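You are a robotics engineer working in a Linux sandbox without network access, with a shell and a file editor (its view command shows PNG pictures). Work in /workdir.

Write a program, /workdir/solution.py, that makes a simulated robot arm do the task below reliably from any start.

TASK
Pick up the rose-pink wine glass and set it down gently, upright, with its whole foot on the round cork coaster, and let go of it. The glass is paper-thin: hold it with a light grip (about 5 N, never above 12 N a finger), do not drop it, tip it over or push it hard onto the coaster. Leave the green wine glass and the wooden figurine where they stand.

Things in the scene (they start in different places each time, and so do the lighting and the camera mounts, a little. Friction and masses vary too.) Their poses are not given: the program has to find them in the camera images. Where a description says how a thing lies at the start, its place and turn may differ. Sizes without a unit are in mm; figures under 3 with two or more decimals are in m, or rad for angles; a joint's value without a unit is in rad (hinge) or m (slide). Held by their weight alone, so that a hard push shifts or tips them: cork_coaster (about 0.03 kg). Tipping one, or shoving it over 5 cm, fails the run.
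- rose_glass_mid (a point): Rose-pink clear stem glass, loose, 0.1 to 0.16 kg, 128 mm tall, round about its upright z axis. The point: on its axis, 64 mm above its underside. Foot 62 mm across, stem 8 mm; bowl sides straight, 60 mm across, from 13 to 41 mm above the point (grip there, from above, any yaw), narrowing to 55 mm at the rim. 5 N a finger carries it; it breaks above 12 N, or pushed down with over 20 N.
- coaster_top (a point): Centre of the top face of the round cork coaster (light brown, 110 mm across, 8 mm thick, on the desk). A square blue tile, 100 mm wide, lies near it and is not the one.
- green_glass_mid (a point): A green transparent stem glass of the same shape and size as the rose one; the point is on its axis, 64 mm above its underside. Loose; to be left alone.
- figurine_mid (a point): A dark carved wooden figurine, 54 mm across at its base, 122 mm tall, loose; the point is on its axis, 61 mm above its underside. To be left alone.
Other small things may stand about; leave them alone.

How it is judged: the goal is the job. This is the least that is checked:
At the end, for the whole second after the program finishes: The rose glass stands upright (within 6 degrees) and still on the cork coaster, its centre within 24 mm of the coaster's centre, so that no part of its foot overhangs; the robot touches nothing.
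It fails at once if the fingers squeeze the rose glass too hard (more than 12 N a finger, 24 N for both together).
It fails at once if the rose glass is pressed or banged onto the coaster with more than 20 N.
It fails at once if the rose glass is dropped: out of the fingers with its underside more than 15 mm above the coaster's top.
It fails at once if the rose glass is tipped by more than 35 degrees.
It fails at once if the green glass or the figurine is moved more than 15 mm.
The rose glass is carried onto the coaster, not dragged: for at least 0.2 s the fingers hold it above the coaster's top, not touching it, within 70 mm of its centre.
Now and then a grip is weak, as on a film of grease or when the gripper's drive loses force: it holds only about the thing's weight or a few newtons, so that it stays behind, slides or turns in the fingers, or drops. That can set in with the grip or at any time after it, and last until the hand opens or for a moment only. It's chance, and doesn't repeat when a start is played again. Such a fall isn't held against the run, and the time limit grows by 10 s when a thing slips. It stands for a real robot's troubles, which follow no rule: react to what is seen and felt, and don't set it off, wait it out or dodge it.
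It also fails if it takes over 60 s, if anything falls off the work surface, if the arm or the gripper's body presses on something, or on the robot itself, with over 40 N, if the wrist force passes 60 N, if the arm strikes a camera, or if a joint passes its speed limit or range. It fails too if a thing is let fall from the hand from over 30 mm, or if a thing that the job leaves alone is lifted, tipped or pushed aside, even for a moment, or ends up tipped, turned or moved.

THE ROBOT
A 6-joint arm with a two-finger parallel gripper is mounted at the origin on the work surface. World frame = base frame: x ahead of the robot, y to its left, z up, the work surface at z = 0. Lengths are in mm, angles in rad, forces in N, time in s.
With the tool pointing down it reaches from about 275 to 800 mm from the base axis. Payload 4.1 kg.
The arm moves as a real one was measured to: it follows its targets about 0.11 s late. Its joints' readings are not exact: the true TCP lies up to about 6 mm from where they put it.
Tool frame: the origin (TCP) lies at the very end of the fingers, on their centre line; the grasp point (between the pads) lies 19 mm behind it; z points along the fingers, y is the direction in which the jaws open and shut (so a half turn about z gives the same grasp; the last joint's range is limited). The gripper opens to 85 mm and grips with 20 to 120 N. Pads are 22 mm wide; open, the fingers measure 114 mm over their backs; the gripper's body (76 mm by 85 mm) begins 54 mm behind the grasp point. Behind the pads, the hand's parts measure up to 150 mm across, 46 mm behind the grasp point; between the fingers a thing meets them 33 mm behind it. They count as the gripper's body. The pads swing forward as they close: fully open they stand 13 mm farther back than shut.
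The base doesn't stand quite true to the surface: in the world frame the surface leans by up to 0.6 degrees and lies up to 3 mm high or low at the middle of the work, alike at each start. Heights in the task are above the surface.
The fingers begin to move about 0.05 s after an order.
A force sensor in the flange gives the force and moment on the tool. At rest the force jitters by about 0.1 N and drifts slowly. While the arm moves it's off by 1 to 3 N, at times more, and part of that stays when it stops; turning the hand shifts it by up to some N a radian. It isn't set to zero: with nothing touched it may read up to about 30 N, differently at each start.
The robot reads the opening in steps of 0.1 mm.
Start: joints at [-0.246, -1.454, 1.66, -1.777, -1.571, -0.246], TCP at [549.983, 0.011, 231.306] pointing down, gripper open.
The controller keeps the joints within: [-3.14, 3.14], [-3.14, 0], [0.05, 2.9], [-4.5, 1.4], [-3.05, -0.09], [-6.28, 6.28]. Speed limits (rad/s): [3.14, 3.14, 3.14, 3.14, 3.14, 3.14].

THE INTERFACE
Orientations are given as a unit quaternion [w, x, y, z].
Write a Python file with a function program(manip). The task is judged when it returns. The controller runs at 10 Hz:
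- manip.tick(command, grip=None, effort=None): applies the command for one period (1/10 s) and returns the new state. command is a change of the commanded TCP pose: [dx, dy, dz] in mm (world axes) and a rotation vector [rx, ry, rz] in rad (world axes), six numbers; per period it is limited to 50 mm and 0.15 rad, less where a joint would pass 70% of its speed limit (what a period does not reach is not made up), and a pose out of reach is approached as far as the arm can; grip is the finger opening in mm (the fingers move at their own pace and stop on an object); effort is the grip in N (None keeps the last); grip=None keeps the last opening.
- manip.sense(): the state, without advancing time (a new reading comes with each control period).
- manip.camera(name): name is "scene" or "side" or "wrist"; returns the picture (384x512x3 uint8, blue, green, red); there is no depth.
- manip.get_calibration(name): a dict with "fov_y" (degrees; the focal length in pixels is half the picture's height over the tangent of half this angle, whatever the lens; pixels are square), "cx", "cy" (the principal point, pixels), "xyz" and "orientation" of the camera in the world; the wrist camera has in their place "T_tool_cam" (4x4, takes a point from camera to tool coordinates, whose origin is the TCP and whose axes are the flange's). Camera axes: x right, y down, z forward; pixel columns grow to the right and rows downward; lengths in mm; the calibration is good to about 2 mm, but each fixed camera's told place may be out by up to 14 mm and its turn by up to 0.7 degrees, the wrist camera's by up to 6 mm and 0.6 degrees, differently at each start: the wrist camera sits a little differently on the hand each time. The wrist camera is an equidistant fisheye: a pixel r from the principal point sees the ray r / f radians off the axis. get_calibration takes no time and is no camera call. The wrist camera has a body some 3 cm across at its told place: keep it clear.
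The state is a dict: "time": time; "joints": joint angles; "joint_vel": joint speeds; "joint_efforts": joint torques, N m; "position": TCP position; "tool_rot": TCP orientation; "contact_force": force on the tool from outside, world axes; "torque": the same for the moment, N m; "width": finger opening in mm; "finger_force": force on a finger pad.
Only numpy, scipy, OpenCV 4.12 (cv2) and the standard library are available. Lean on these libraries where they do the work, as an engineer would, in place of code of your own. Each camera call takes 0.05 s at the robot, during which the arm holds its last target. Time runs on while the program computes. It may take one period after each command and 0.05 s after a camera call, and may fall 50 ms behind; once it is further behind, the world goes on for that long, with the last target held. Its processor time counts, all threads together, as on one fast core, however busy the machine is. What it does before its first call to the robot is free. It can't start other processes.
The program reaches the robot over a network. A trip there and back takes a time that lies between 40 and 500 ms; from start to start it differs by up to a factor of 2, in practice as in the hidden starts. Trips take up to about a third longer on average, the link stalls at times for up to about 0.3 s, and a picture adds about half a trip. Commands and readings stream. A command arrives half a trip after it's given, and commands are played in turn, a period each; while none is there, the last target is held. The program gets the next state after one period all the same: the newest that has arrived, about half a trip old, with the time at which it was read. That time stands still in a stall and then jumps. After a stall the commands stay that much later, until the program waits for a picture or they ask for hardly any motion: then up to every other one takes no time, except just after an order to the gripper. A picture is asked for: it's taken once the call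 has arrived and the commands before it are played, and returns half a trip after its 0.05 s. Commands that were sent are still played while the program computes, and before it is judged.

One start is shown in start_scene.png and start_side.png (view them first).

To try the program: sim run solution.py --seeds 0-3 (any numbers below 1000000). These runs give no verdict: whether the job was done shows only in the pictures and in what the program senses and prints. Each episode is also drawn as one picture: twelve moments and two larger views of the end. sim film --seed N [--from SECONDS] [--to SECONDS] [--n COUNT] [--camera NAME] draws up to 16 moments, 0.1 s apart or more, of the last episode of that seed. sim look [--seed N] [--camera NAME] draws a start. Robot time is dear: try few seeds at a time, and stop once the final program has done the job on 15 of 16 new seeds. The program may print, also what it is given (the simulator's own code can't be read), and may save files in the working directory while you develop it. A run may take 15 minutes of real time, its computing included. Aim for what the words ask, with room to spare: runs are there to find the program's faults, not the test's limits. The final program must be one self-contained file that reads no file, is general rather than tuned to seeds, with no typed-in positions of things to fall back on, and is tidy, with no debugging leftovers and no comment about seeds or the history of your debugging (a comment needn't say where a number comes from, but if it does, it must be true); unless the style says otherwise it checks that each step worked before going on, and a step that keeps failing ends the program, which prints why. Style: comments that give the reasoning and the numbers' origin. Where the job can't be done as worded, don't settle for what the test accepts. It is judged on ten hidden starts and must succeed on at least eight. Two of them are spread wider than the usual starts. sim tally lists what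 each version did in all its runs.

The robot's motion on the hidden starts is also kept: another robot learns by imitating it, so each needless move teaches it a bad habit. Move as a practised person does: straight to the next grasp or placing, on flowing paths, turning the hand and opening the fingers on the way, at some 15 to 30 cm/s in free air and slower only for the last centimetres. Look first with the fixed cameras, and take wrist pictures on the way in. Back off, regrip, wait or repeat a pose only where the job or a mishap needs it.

View /workdir/start_scene.png

View /workdir/start_side.png

```bash
cd /workdir; ls -la; sim --help; sim run --help; sim look --help; sim film --help; nproc; python3 -c "import cv2,scipy;print(cv2.__version__,scipy.__version__)"
```

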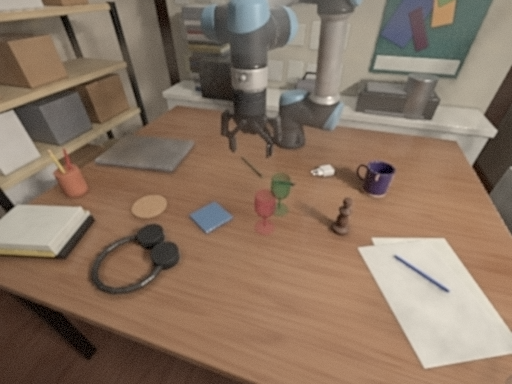

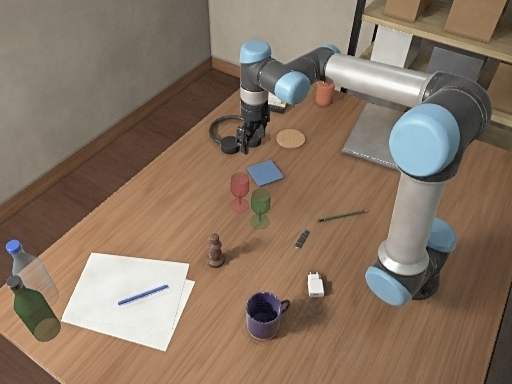

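```text
total 556
drwxr-xr-x  3 agent agent   4096 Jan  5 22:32 .
drwxr-xr-x 23 root  root    4096 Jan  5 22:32 ..
drwxr-xr-x  2 agent agent   4096 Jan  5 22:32 pics
-rw-r--r--  1 agent agent 280997 Jan  1  1970 start_scene.png
-rw-r--r--  1 agent agent 271066 Jan  1  1970 start_side.png
usage: sim [-h] {run,look,film,tally} ...

positional arguments:
  {run,look,film,tally}

options:
  -h, --help            show this help message and exit
usage: sim run [-h] [--seeds SEEDS] [--film] program

positional arguments:
  program

options:
  -h, --help     show this help message and exit
  --seeds SEEDS
  --film
usage: sim look [-h] [--seed SEED] [--camera CAMERA]

options:
  -h, --help       show this help message and exit
  --seed SEED
  --camera CAMERA
usage: sim film [-h] [--seed SEED] [--from START] [--to STOP] [--n N]
                [--camera CAMERA]

options:
  -h, --help       show this help message and exit
  --seed SEED
  --from START
  --to STOP
  --n N
  --camera CAMERA
4
4.12.0 1.16.1
```

```bash
cd /workdir; ls pics; sim tally; for s in 0 1 2 3 4 5; do sim look --seed $s; done; sim look --seed 0 --camera wrist; ls pics
```

```text
no runs yet
picture: /workdir/pics/look_1.png
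picture: /workdir/pics/look_2.png
picture: /workdir/pics/look_3.png
picture: /workdir/pics/look_4.png
picture: /workdir/pics/look_5.png
picture: /workdir/pics/look_6.png
picture: /workdir/pics/look_7.png
look_1.png
look_2.png
look_3.png
look_4.png
look_5.png
look_6.png
look_7.png
```

View /workdir/pics/look_2.png

View /workdir/pics/look_7.png

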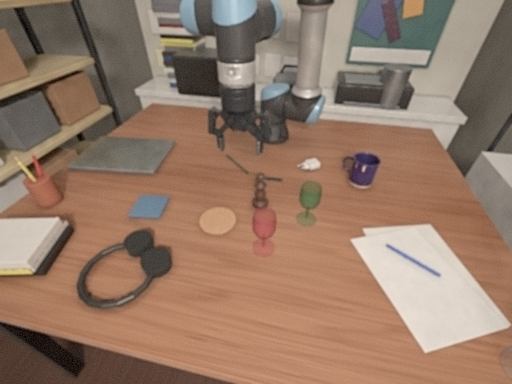

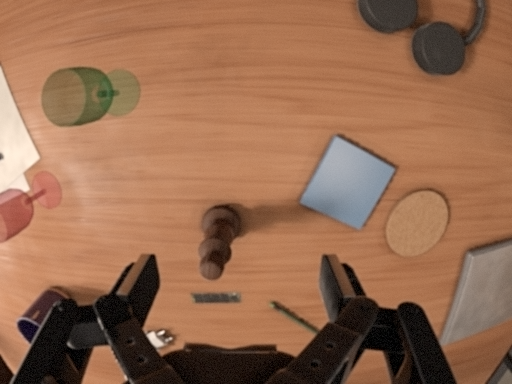

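```bash
cd /workdir; mkdir -p data; cat > cap.py <<'E'
import numpy as np, pickle, os, time
def program(manip):
    d={'state':manip.sense()}
    for n in ('scene','side','wrist'):
        t=manip.sense()['time']
        d[n]=manip.camera(n); d[n+'_cal']=manip.get_calibration(n)
        print(n,t,manip.sense()['time'],d[n+'_cal'])
    print(d['state'])
    pickle.dump(d,open('data/cap_%d.pkl'%time.time_ns(),'wb'))
E
time sim run cap.py --seeds 0-1; ls data pics
```

```text
seed 0: ran (1.88 s)
  peaks (forces smoothed over 0.04 s; joint_speed as a share of its limit): {'wrist_N': 0.02, 'joint_speed': 0.0}
  printed:
    scene 0.0 0.1333 {'fov_y': 72.97202963238084, 'cx': 256.21253581911947, 'cy': 194.86434126505773, 'xyz': array([1083.32103656,  173.13911572,  613.31721805]), 'orientation': array([-0.25292427,  0.55372668,  0.72562345, -0.32075956])}
    side 0.1333 0.3667 {'fov_y': 47.202916932866685, 'cx': 253.48463220490805, 'cy': 188.69253218024835, 'xyz': array([  38.97867937,  853.41787376, 1076.52014168]), 'orientation': array([ 0.08806111, -0.24872966,  0.89493573, -0.35981778])}
    wrist 0.3667 0.5417 {'fov_y': 65.70646984690485, 'cx': 255.0765662379803, 'cy': 189.33145154177615, 'T_tool_cam': array([[-5.10798770e-04, -9.44460640e-01, -3.28624159e-01,
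             8.43192157e+01],
           [ 9.99999848e-01, -4.14207762e-04, -3.63928702e-04,
             1.02358402e+01],
           [ 2.07597657e-04, -3.28624295e-01,  9.44460708e-01,
            -1.42054846e+02],
           [ 0.00000000e+00,  0.00000000e+00,  0.00000000e+00,
             1.00000000e+00]])}
    {'time': 0.0, 'joints': array([-0.246108, -1.4535  ,  1.660008, -1.777296, -1.5708  , -0.246108]), 'joint_vel': array([ 0.00022392, -0.00059815, -0.00142602,  0.00023694, -0.00187746,
           -0.00016648]), 'joint_efforts': array([ 5.53275907e-02, -2.78023670e+01, -2.26590083e+01, -2.54613569e+00,
           -8.27326011e-04,  1.30193780e-02]), 'position': array([5.49979295e+02, 7.15739127e-03, 2.31301858e+02]), 'tool_rot': array([ 7.66928952e-07,  1.00000000e+00,  7.64594742e-12, -4.48539934e-06]), 'contact_force': array([ 2.94846066,  5.2071328 , -8.69261561]), 'torque': array([ 0.09638622, -0.08086829, -0.01430994]), 'finger_force': 0.0, 'width': 85.38699999999999}
seed 1: ran (1.83 s)
  peaks (forces smoothed over 0.04 s; joint_speed as a share of its limit): {'wrist_N': 0.02, 'joint_speed': 0.0}
  printed:
    scene 0.0 0.1333 {'fov_y': 72.97202963238084, 'cx': 256.21253581911947, 'cy': 194.86434126505773, 'xyz': array([1089.37295151,  153.96061853,  567.29608348]), 'orientation': array([-0.26573331,  0.56814314,  0.70859621, -0.32325004])}
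    side 0.1333 0.325 {'fov_y': 47.202916932866685, 'cx': 253.48463220490805, 'cy': 188.69253218024835, 'xyz': array([  38.83613567,  866.94906433, 1091.87086316]), 'orientation': array([ 0.09419295, -0.22725408,  0.90062743, -0.35826458])}
    wrist 0.325 0.4833 {'fov_y': 65.70646984690485, 'cx': 255.0765662379803, 'cy': 189.33145154177615, 'T_tool_cam': array([[-5.10798770e-04, -9.44460640e-01, -3.28624159e-01,
             8.43199952e+01],
           [ 9.99999848e-01, -4.14207762e-04, -3.63928702e-04,
             1.02324157e+01],
           [ 2.07597657e-04, -3.28624295e-01,  9.44460708e-01,
            -1.42059958e+02],
           [ 0.00000000e+00,  0.00000000e+00,  0.00000000e+00,
             1.00000000e+00]])}
    {'time': 0.0, 'joints': array([-0.246096, -1.4535  ,  1.659996, -1.777308, -1.5708  , -0.246096]), 'joint_vel': array([-5.23074959e-04, -7.15773912e-05, -1.26670265e-03,  6.41557511e-04,
            2.01183770e-04,  7.76054368e-04]), 'joint_efforts': array([  0.06237589, -27.844988  , -22.64292162,  -2.54130881,
             0.03508922,   0.03028577]), 'position': array([5.49986595e+02, 1.19236415e-02, 2.31308862e+02]), 'tool_rot': array([ 3.69041617e-06,  1.00000000e+00, -1.43932887e-11,  7.15306067e-06]), 'contact_force': array([ 0.64839469, -5.29194888, -2.25035387]), 'torque': array([-0.00350637,  0.04161165, -0.07636633]), 'finger_force': 0.0, 'width': 85.38699999999999}
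2 run
data:
cap_1799188575574510356.pkl
cap_1799188575593664519.pkl

pics:
look_1.png
look_2.png
look_3.png
look_4.png
look_5.png
look_6.png
look_7.png

real	0m2.446s
user	0m0.020s
sys	0m0.010s
```

```bash
cd /workdir; rm data/*; sed -i '/print/d' cap.py; for s in $(seq 0 23); do sim run cap.py --seeds $s | head -1; mv data/cap_* data/s$s.pkl; done
cat > mont.py <<'E'
import pickle,cv2,numpy as np
for cam in ('scene','side','wrist'):
  for k in range(2):
    ims=[pickle.load(open(f'data/s{s}.pkl','rb'))[cam].copy() for s in range(12*k,12*k+12)]
    for i,m in enumerate(ims): cv2.putText(m,str(12*k+i),(5,25),0,0.8,(0,255,255),2)
    cv2.imwrite(f'pics/m_{cam}{k}.png',np.vstack([np.hstack(ims[i*4:i*4+4]) for i in range(3)]))
E
python3 mont.py
```

View /workdir/pics/m_scene0.png

View /workdir/pics/m_side0.png

View /workdir/pics/m_wrist0.png

View /workdir/pics/m_side1.png

```text
seed 0: ran (1.88 s)
seed 1: ran (1.83 s)
seed 2: ran (1.81 s)
seed 3: ran (1.82 s)
seed 4: ran (1.69 s)
seed 5: ran (1.95 s)
seed 6: ran (1.72 s)
seed 7: ran (1.78 s)
seed 8: ran (1.7 s)
seed 9: ran (1.82 s)
seed 10: ran (1.84 s)
seed 11: ran (1.68 s)
seed 12: ran (1.87 s)
seed 13: ran (1.87 s)
seed 14: ran (1.92 s)
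seed 15: ran (1.7 s)
seed 16: ran (1.72 s)
seed 17: ran (1.9 s)
seed 18: ran (1.88 s)
seed 19: ran (1.86 s)
seed 20: ran (1.84 s)
seed 21: ran (1.77 s)
seed 22: ran (1.76 s)
seed 23: ran (1.68 s)
```

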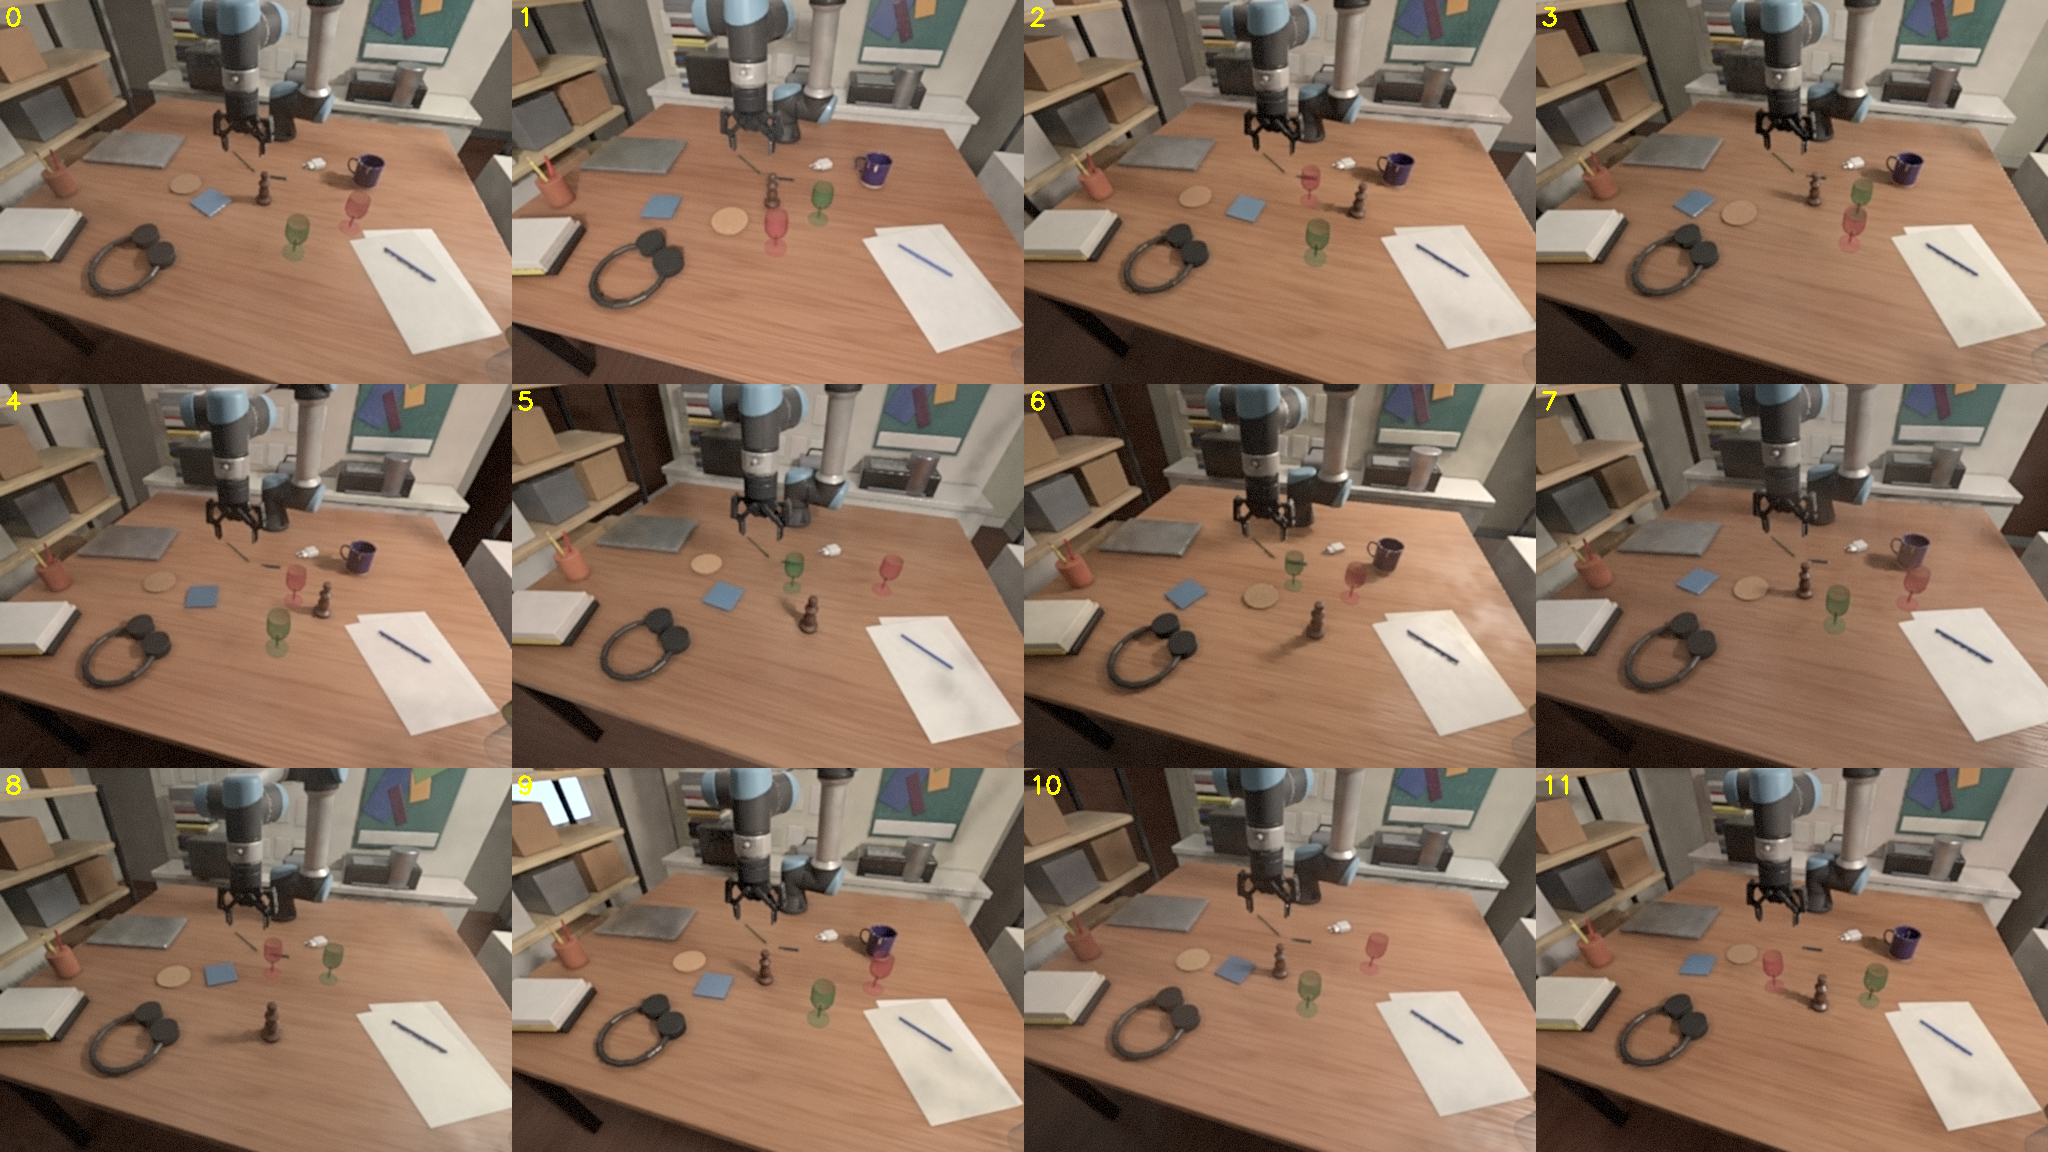

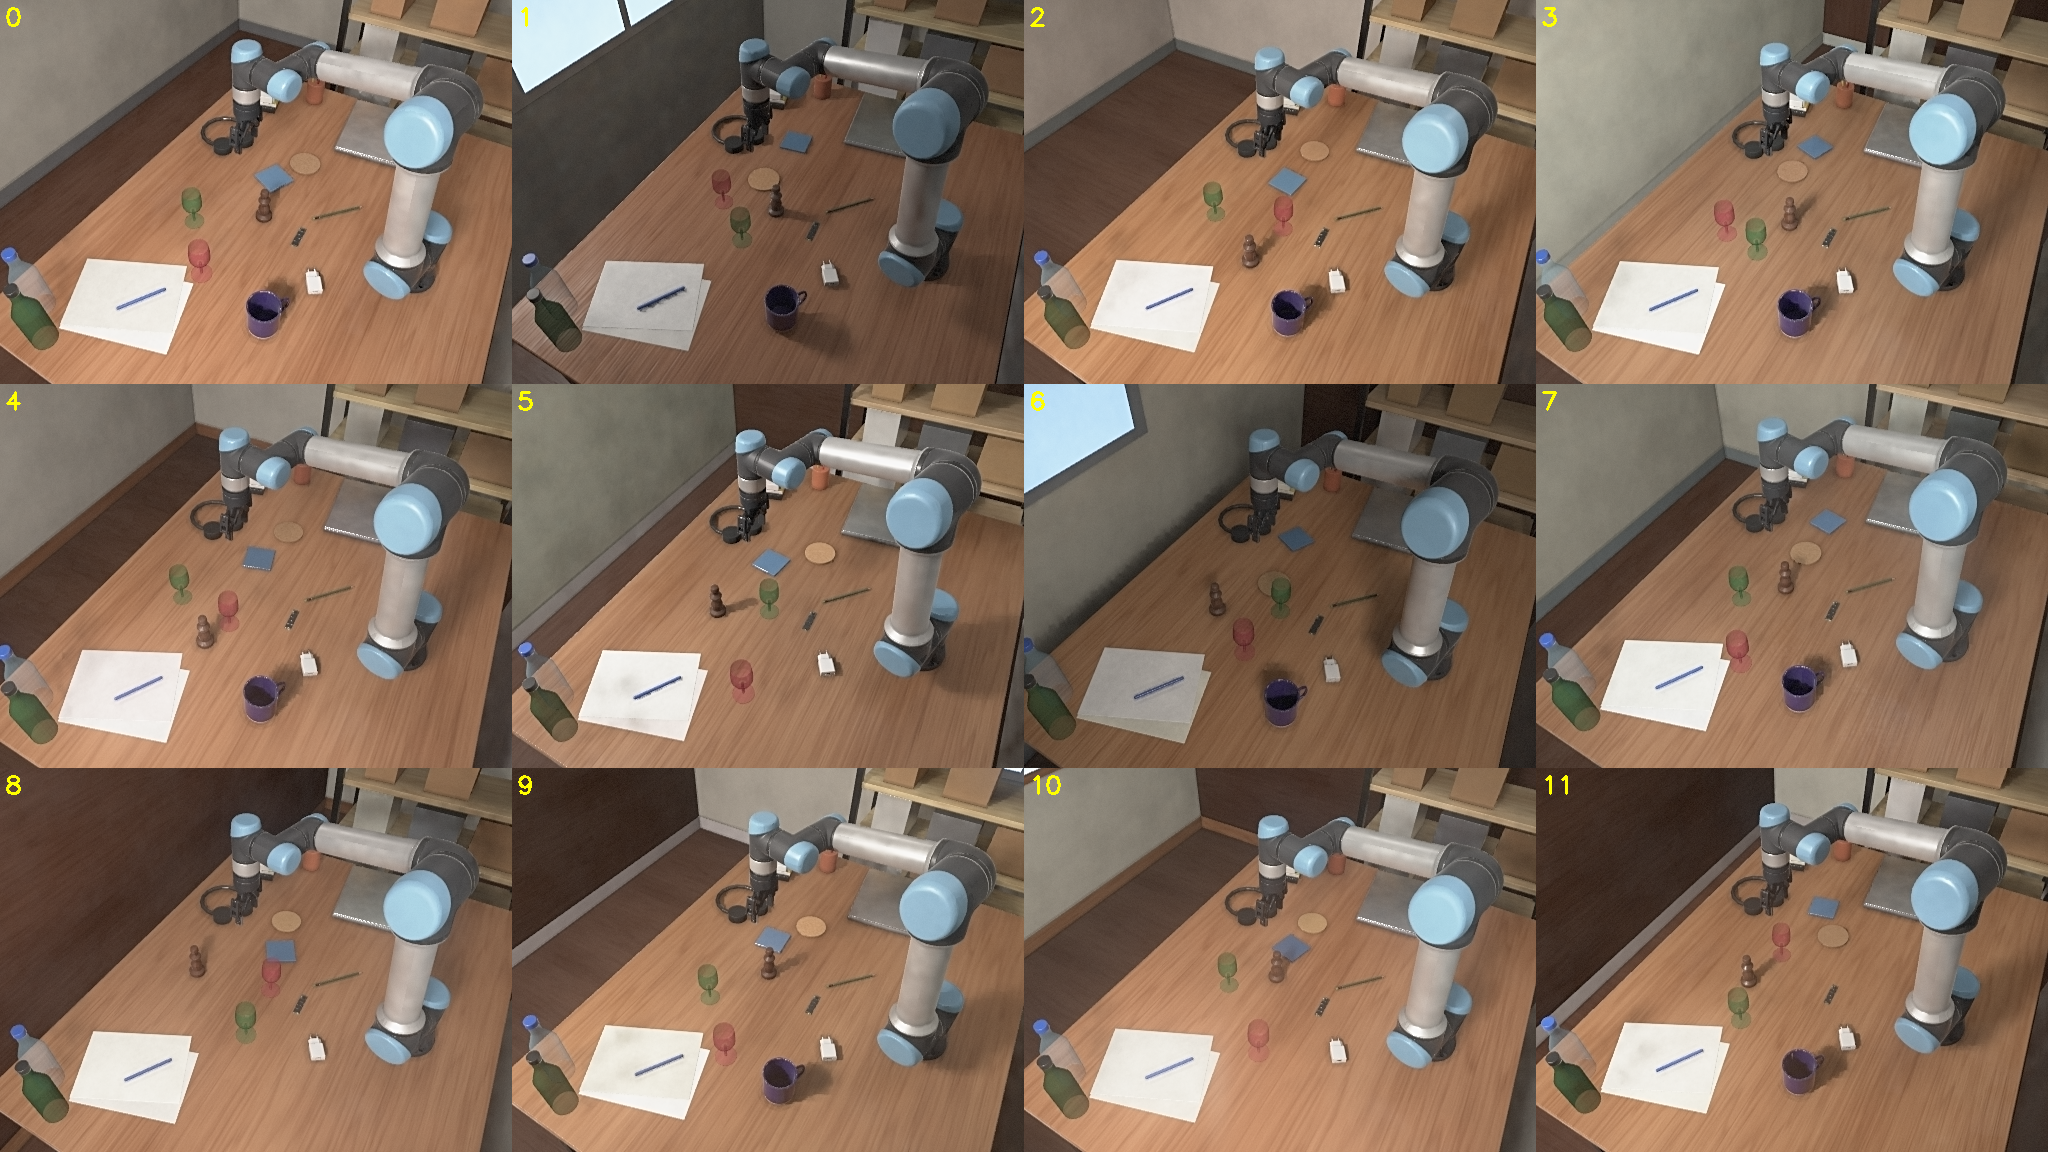

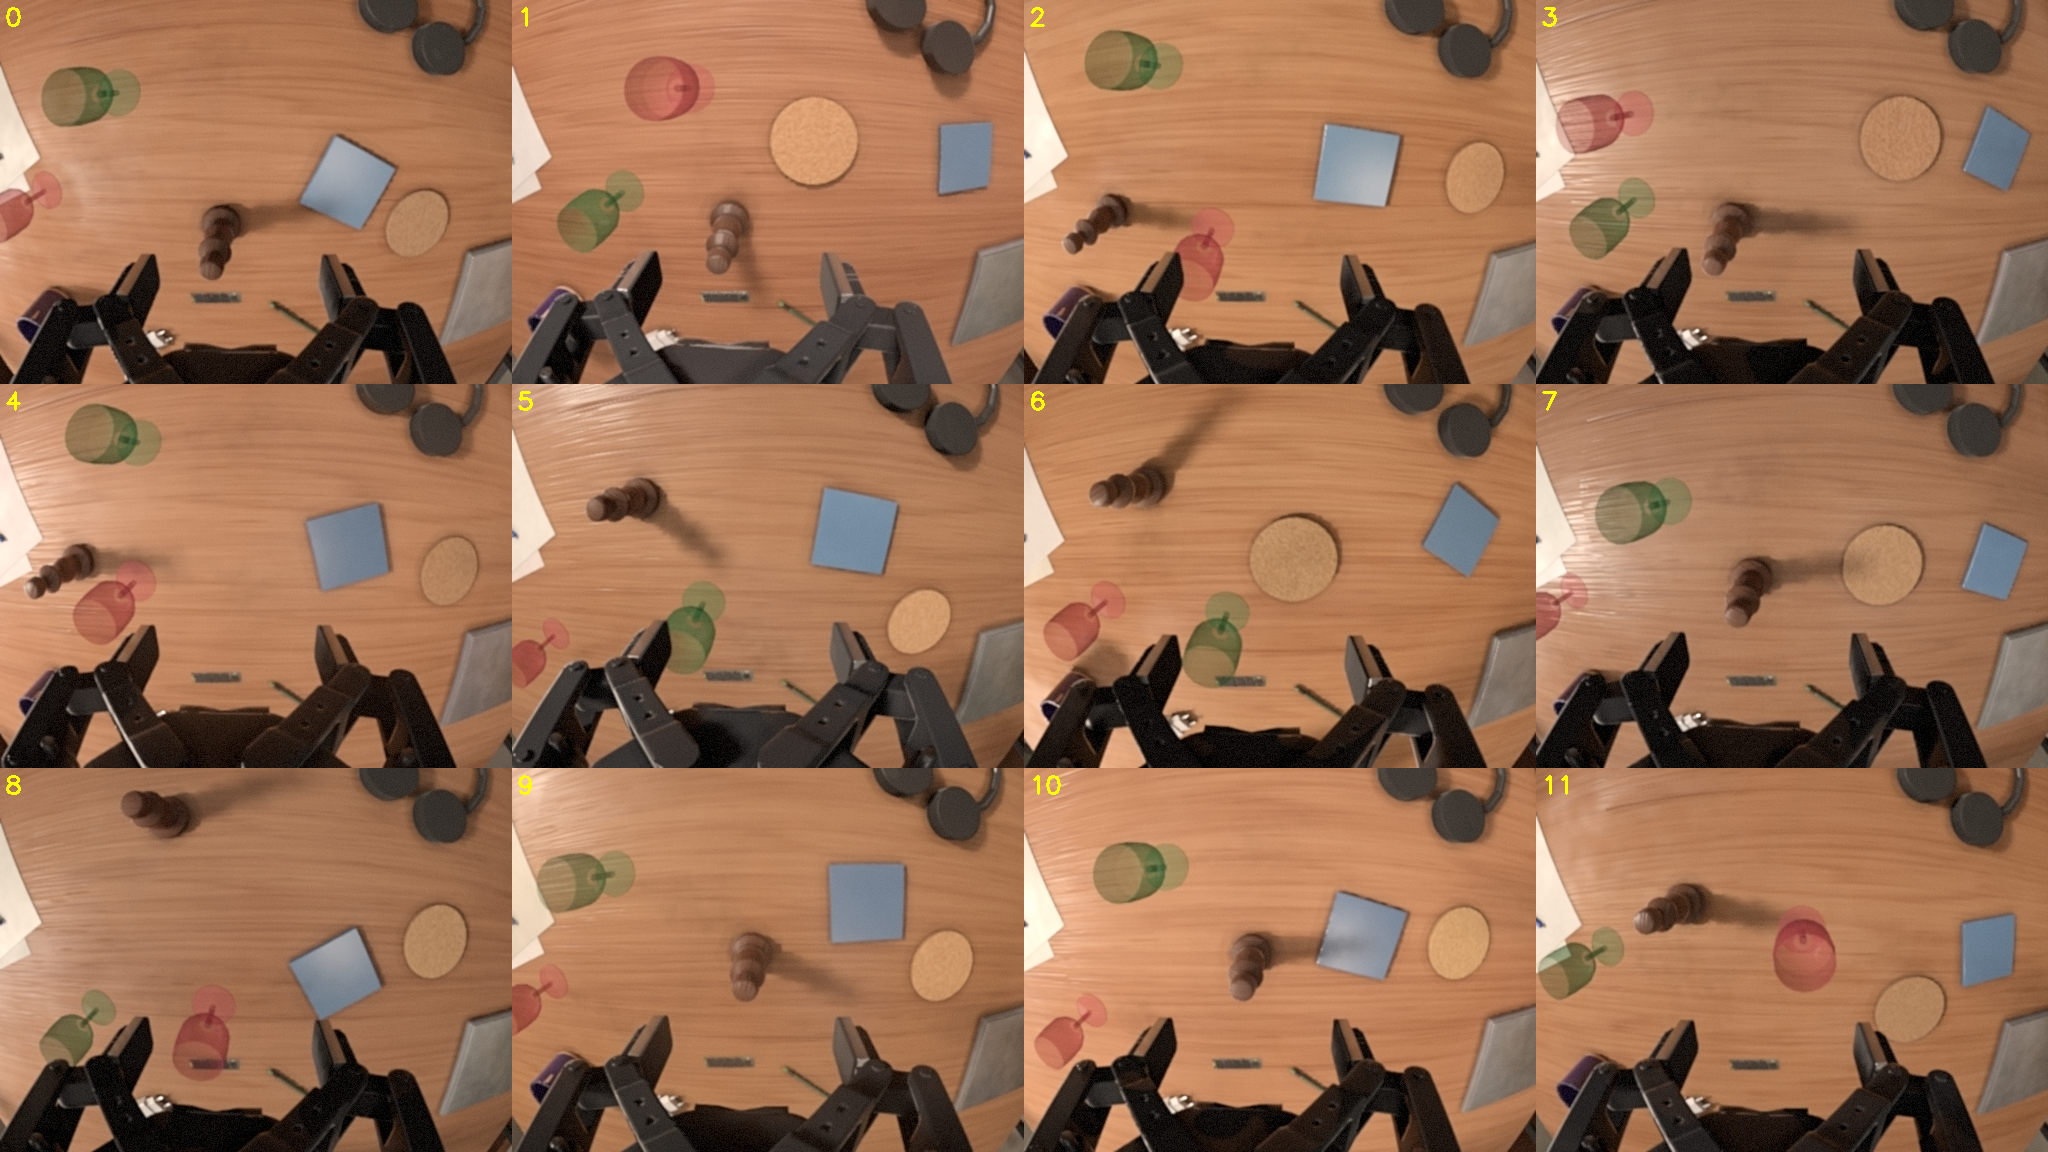

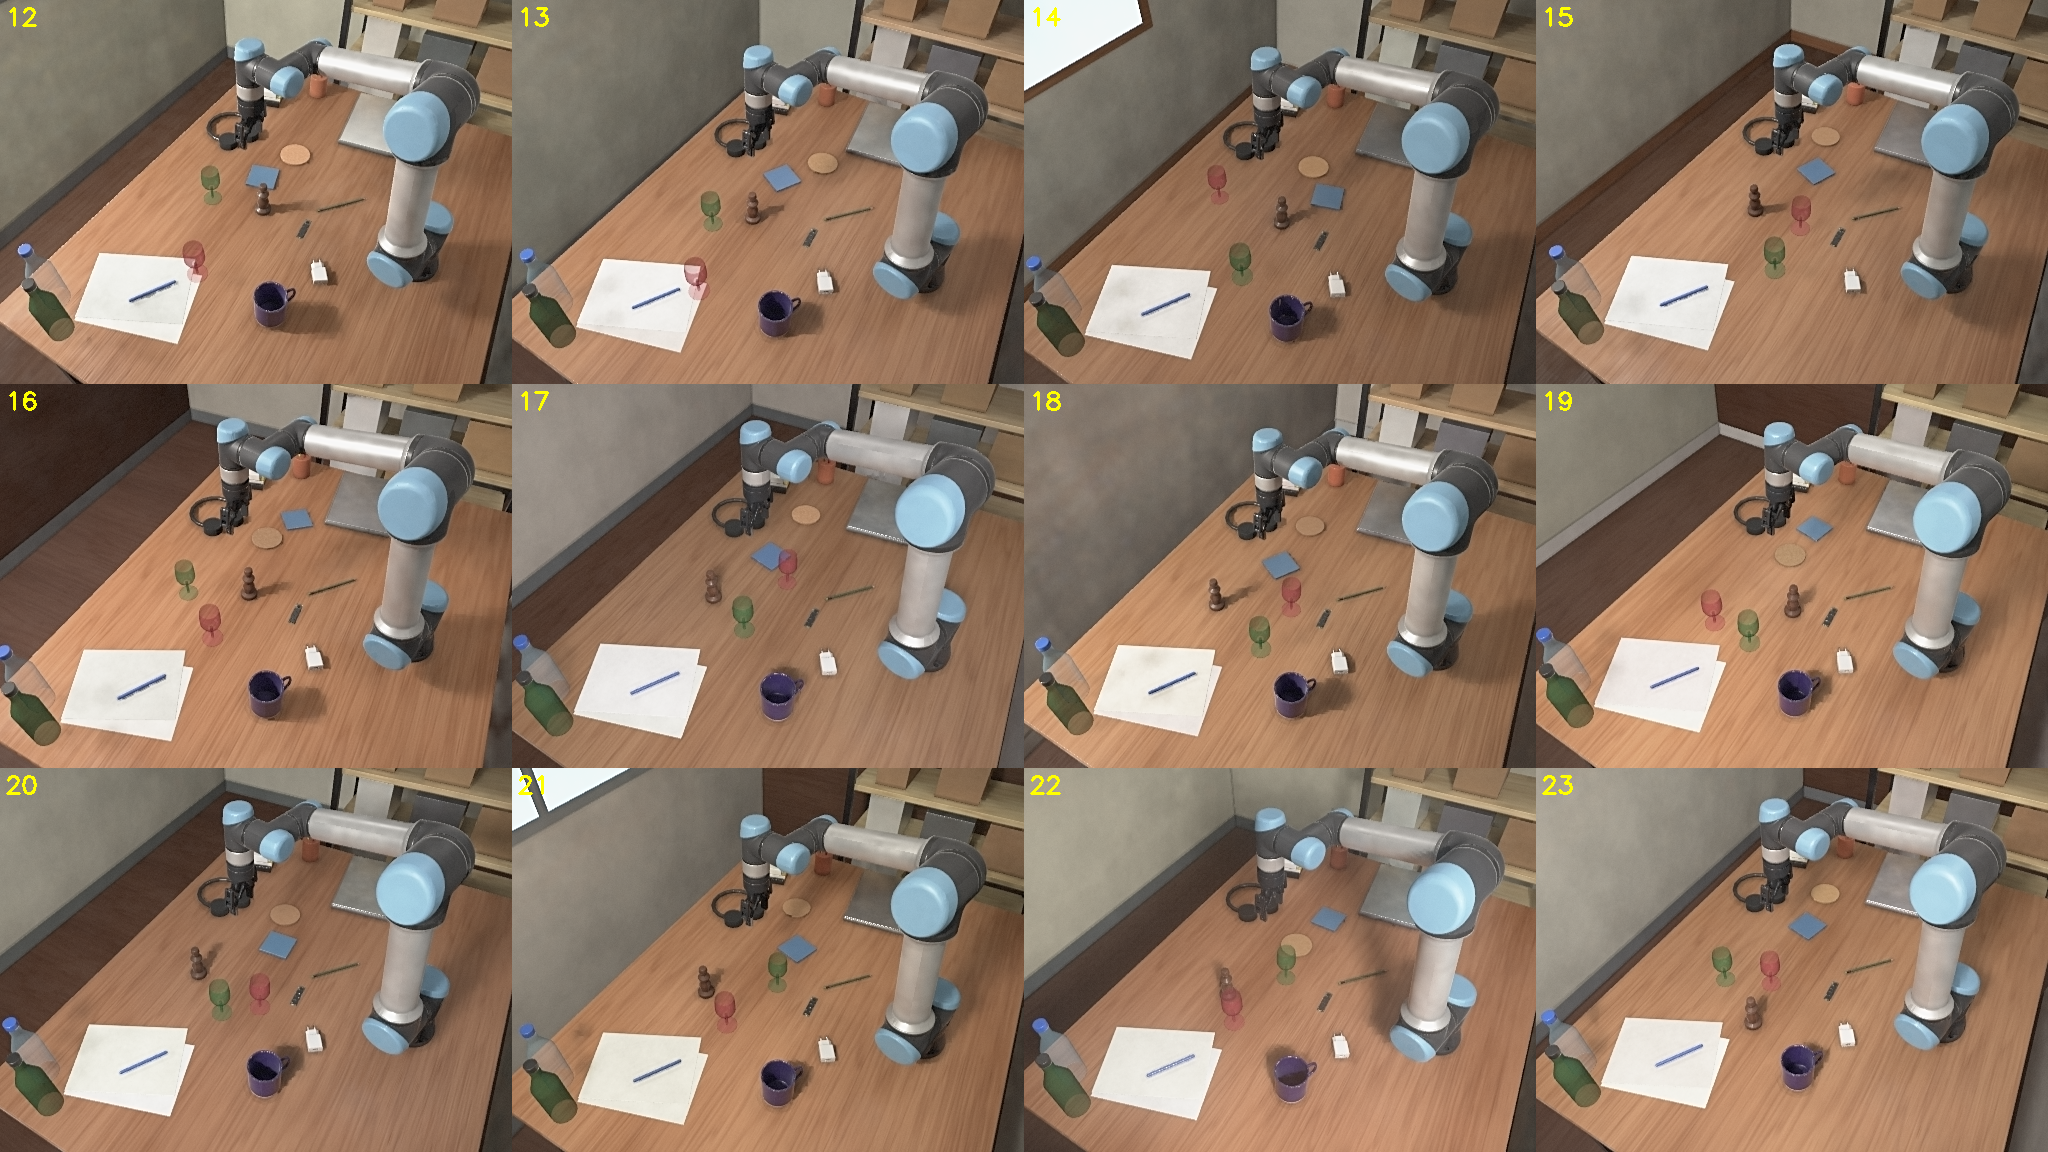

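```bash
cd /workdir; cat > g.py <<'E'
import numpy as np
def program(manip):
    def go(g,e,n):
        for i in range(n):
            s=manip.tick([0]*6,grip=g,effort=e); print(g,e,round(s['time'],3),round(s['width'],2),round(s['finger_force'],2))
    go(66,5,8); go(64,5,4);go(63.7,5,4); go(0,5,14); go(0,20,4); go(0,40,4); go(85,20,10)
E
sim run g.py --seeds 0
cat > v.py <<'E'
import pickle,cv2,numpy as np
rows=[]
for s in (0,6,9,13):
    d=pickle.load(open(f'data/s{s}.pkl','rb')); r=[]
    for cam in ('scene','side','wrist'):
        l=np.log(cv2.GaussianBlur(d[cam].astype(np.float32),(0,0),0.8)+8)
        m=l[...,0]+l[...,2]-2*l[...,1]
        r.append(np.clip(128+m*300,0,255).astype(np.uint8))
    rows.append(np.hstack(r))
cv2.imwrite('pics/t.png',np.vstack(rows))
r=[cv2.resize(pickle.load(open(f'data/s{s}.pkl','rb'))['wrist'][230:330,90:400],None,fx=5,fy=5,interpolation=cv2.INTER_CUBIC) for s in (0,1,9)]
cv2.imwrite('pics/t2.png',np.vstack(r))
E
python3 v.py
```

View /workdir/pics/t.png

View /workdir/pics/t2.png

```text
seed 0: ran (6.17 s)
  peaks (forces smoothed over 0.04 s; joint_speed as a share of its limit): {'wrist_N': 0.09, 'joint_speed': 0.0}
  printed:
    66 5 0.058 85.39 0.0
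    66 5 0.15 79.82 0.0
    66 5 0.258 66.43 0.0
    66 5 0.35 66.02 0.0
    66 5 0.458 66.02 0.0
    66 5 0.55 66.02 0.0
    66 5 0.667 66.02 0.0
    66 5 0.717 66.02 0.0
    64 5 0.85 66.02 0.0
    64 5 0.958 64.27 0.0
    64 5 1.058 63.96 0.0
    64 5 1.158 63.96 0.0
    63.7 5 1.258 63.96 0.0
    63.7 5 1.342 63.76 0.0
    63.7 5 1.45 63.65 0.0
    63.7 5 1.55 63.65 0.0
    0 5 1.658 63.65 0.0
    0 5 1.758 60.15 0.0
    0 5 1.867 44.29 0.0
    0 5 1.958 30.49 0.0
    0 5 2.058 15.45 0.0
    0 5 2.167 0.51 0.0
    0 5 2.267 0.0 0.0
    0 5 2.358 0.0 0.0
    0 5 2.458 0.0 0.0
    0 5 2.542 0.0 0.0
    0 5 2.658 0.0 0.0
    0 5 2.758 0.0 0.0
    0 5 2.858 0.0 0.0
    0 5 2.967 0.0 0.0
    0 20 3.058 0.0 0.0
    0 20 3.158 0.0 0.0
    0 20 3.267 0.0 0.0
    0 20 3.358 0.0 0.0
    0 40 3.467 0.0 0.0
    0 40 3.558 0.0 0.0
    0 40 3.642 0.0 0.0
    0 40 3.758 0.0 0.0
    85 20 3.858 0.0 0.0
    85 20 3.958 3.5 0.0
    85 20 4.058 18.33 0.0
    85 20 4.167 34.51 0.0
    85 20 4.258 48.2 0.0
    85 20 4.358 62.93 0.0
    85 20 4.45 75.7 0.0
    85 20 4.567 84.97 0.0
    85 20 4.658 84.97 0.0
    85 20 4.758 84.97 0.0
seed 0 drawn, picture: /workdir/pics/film_27_0.png
1 run
```

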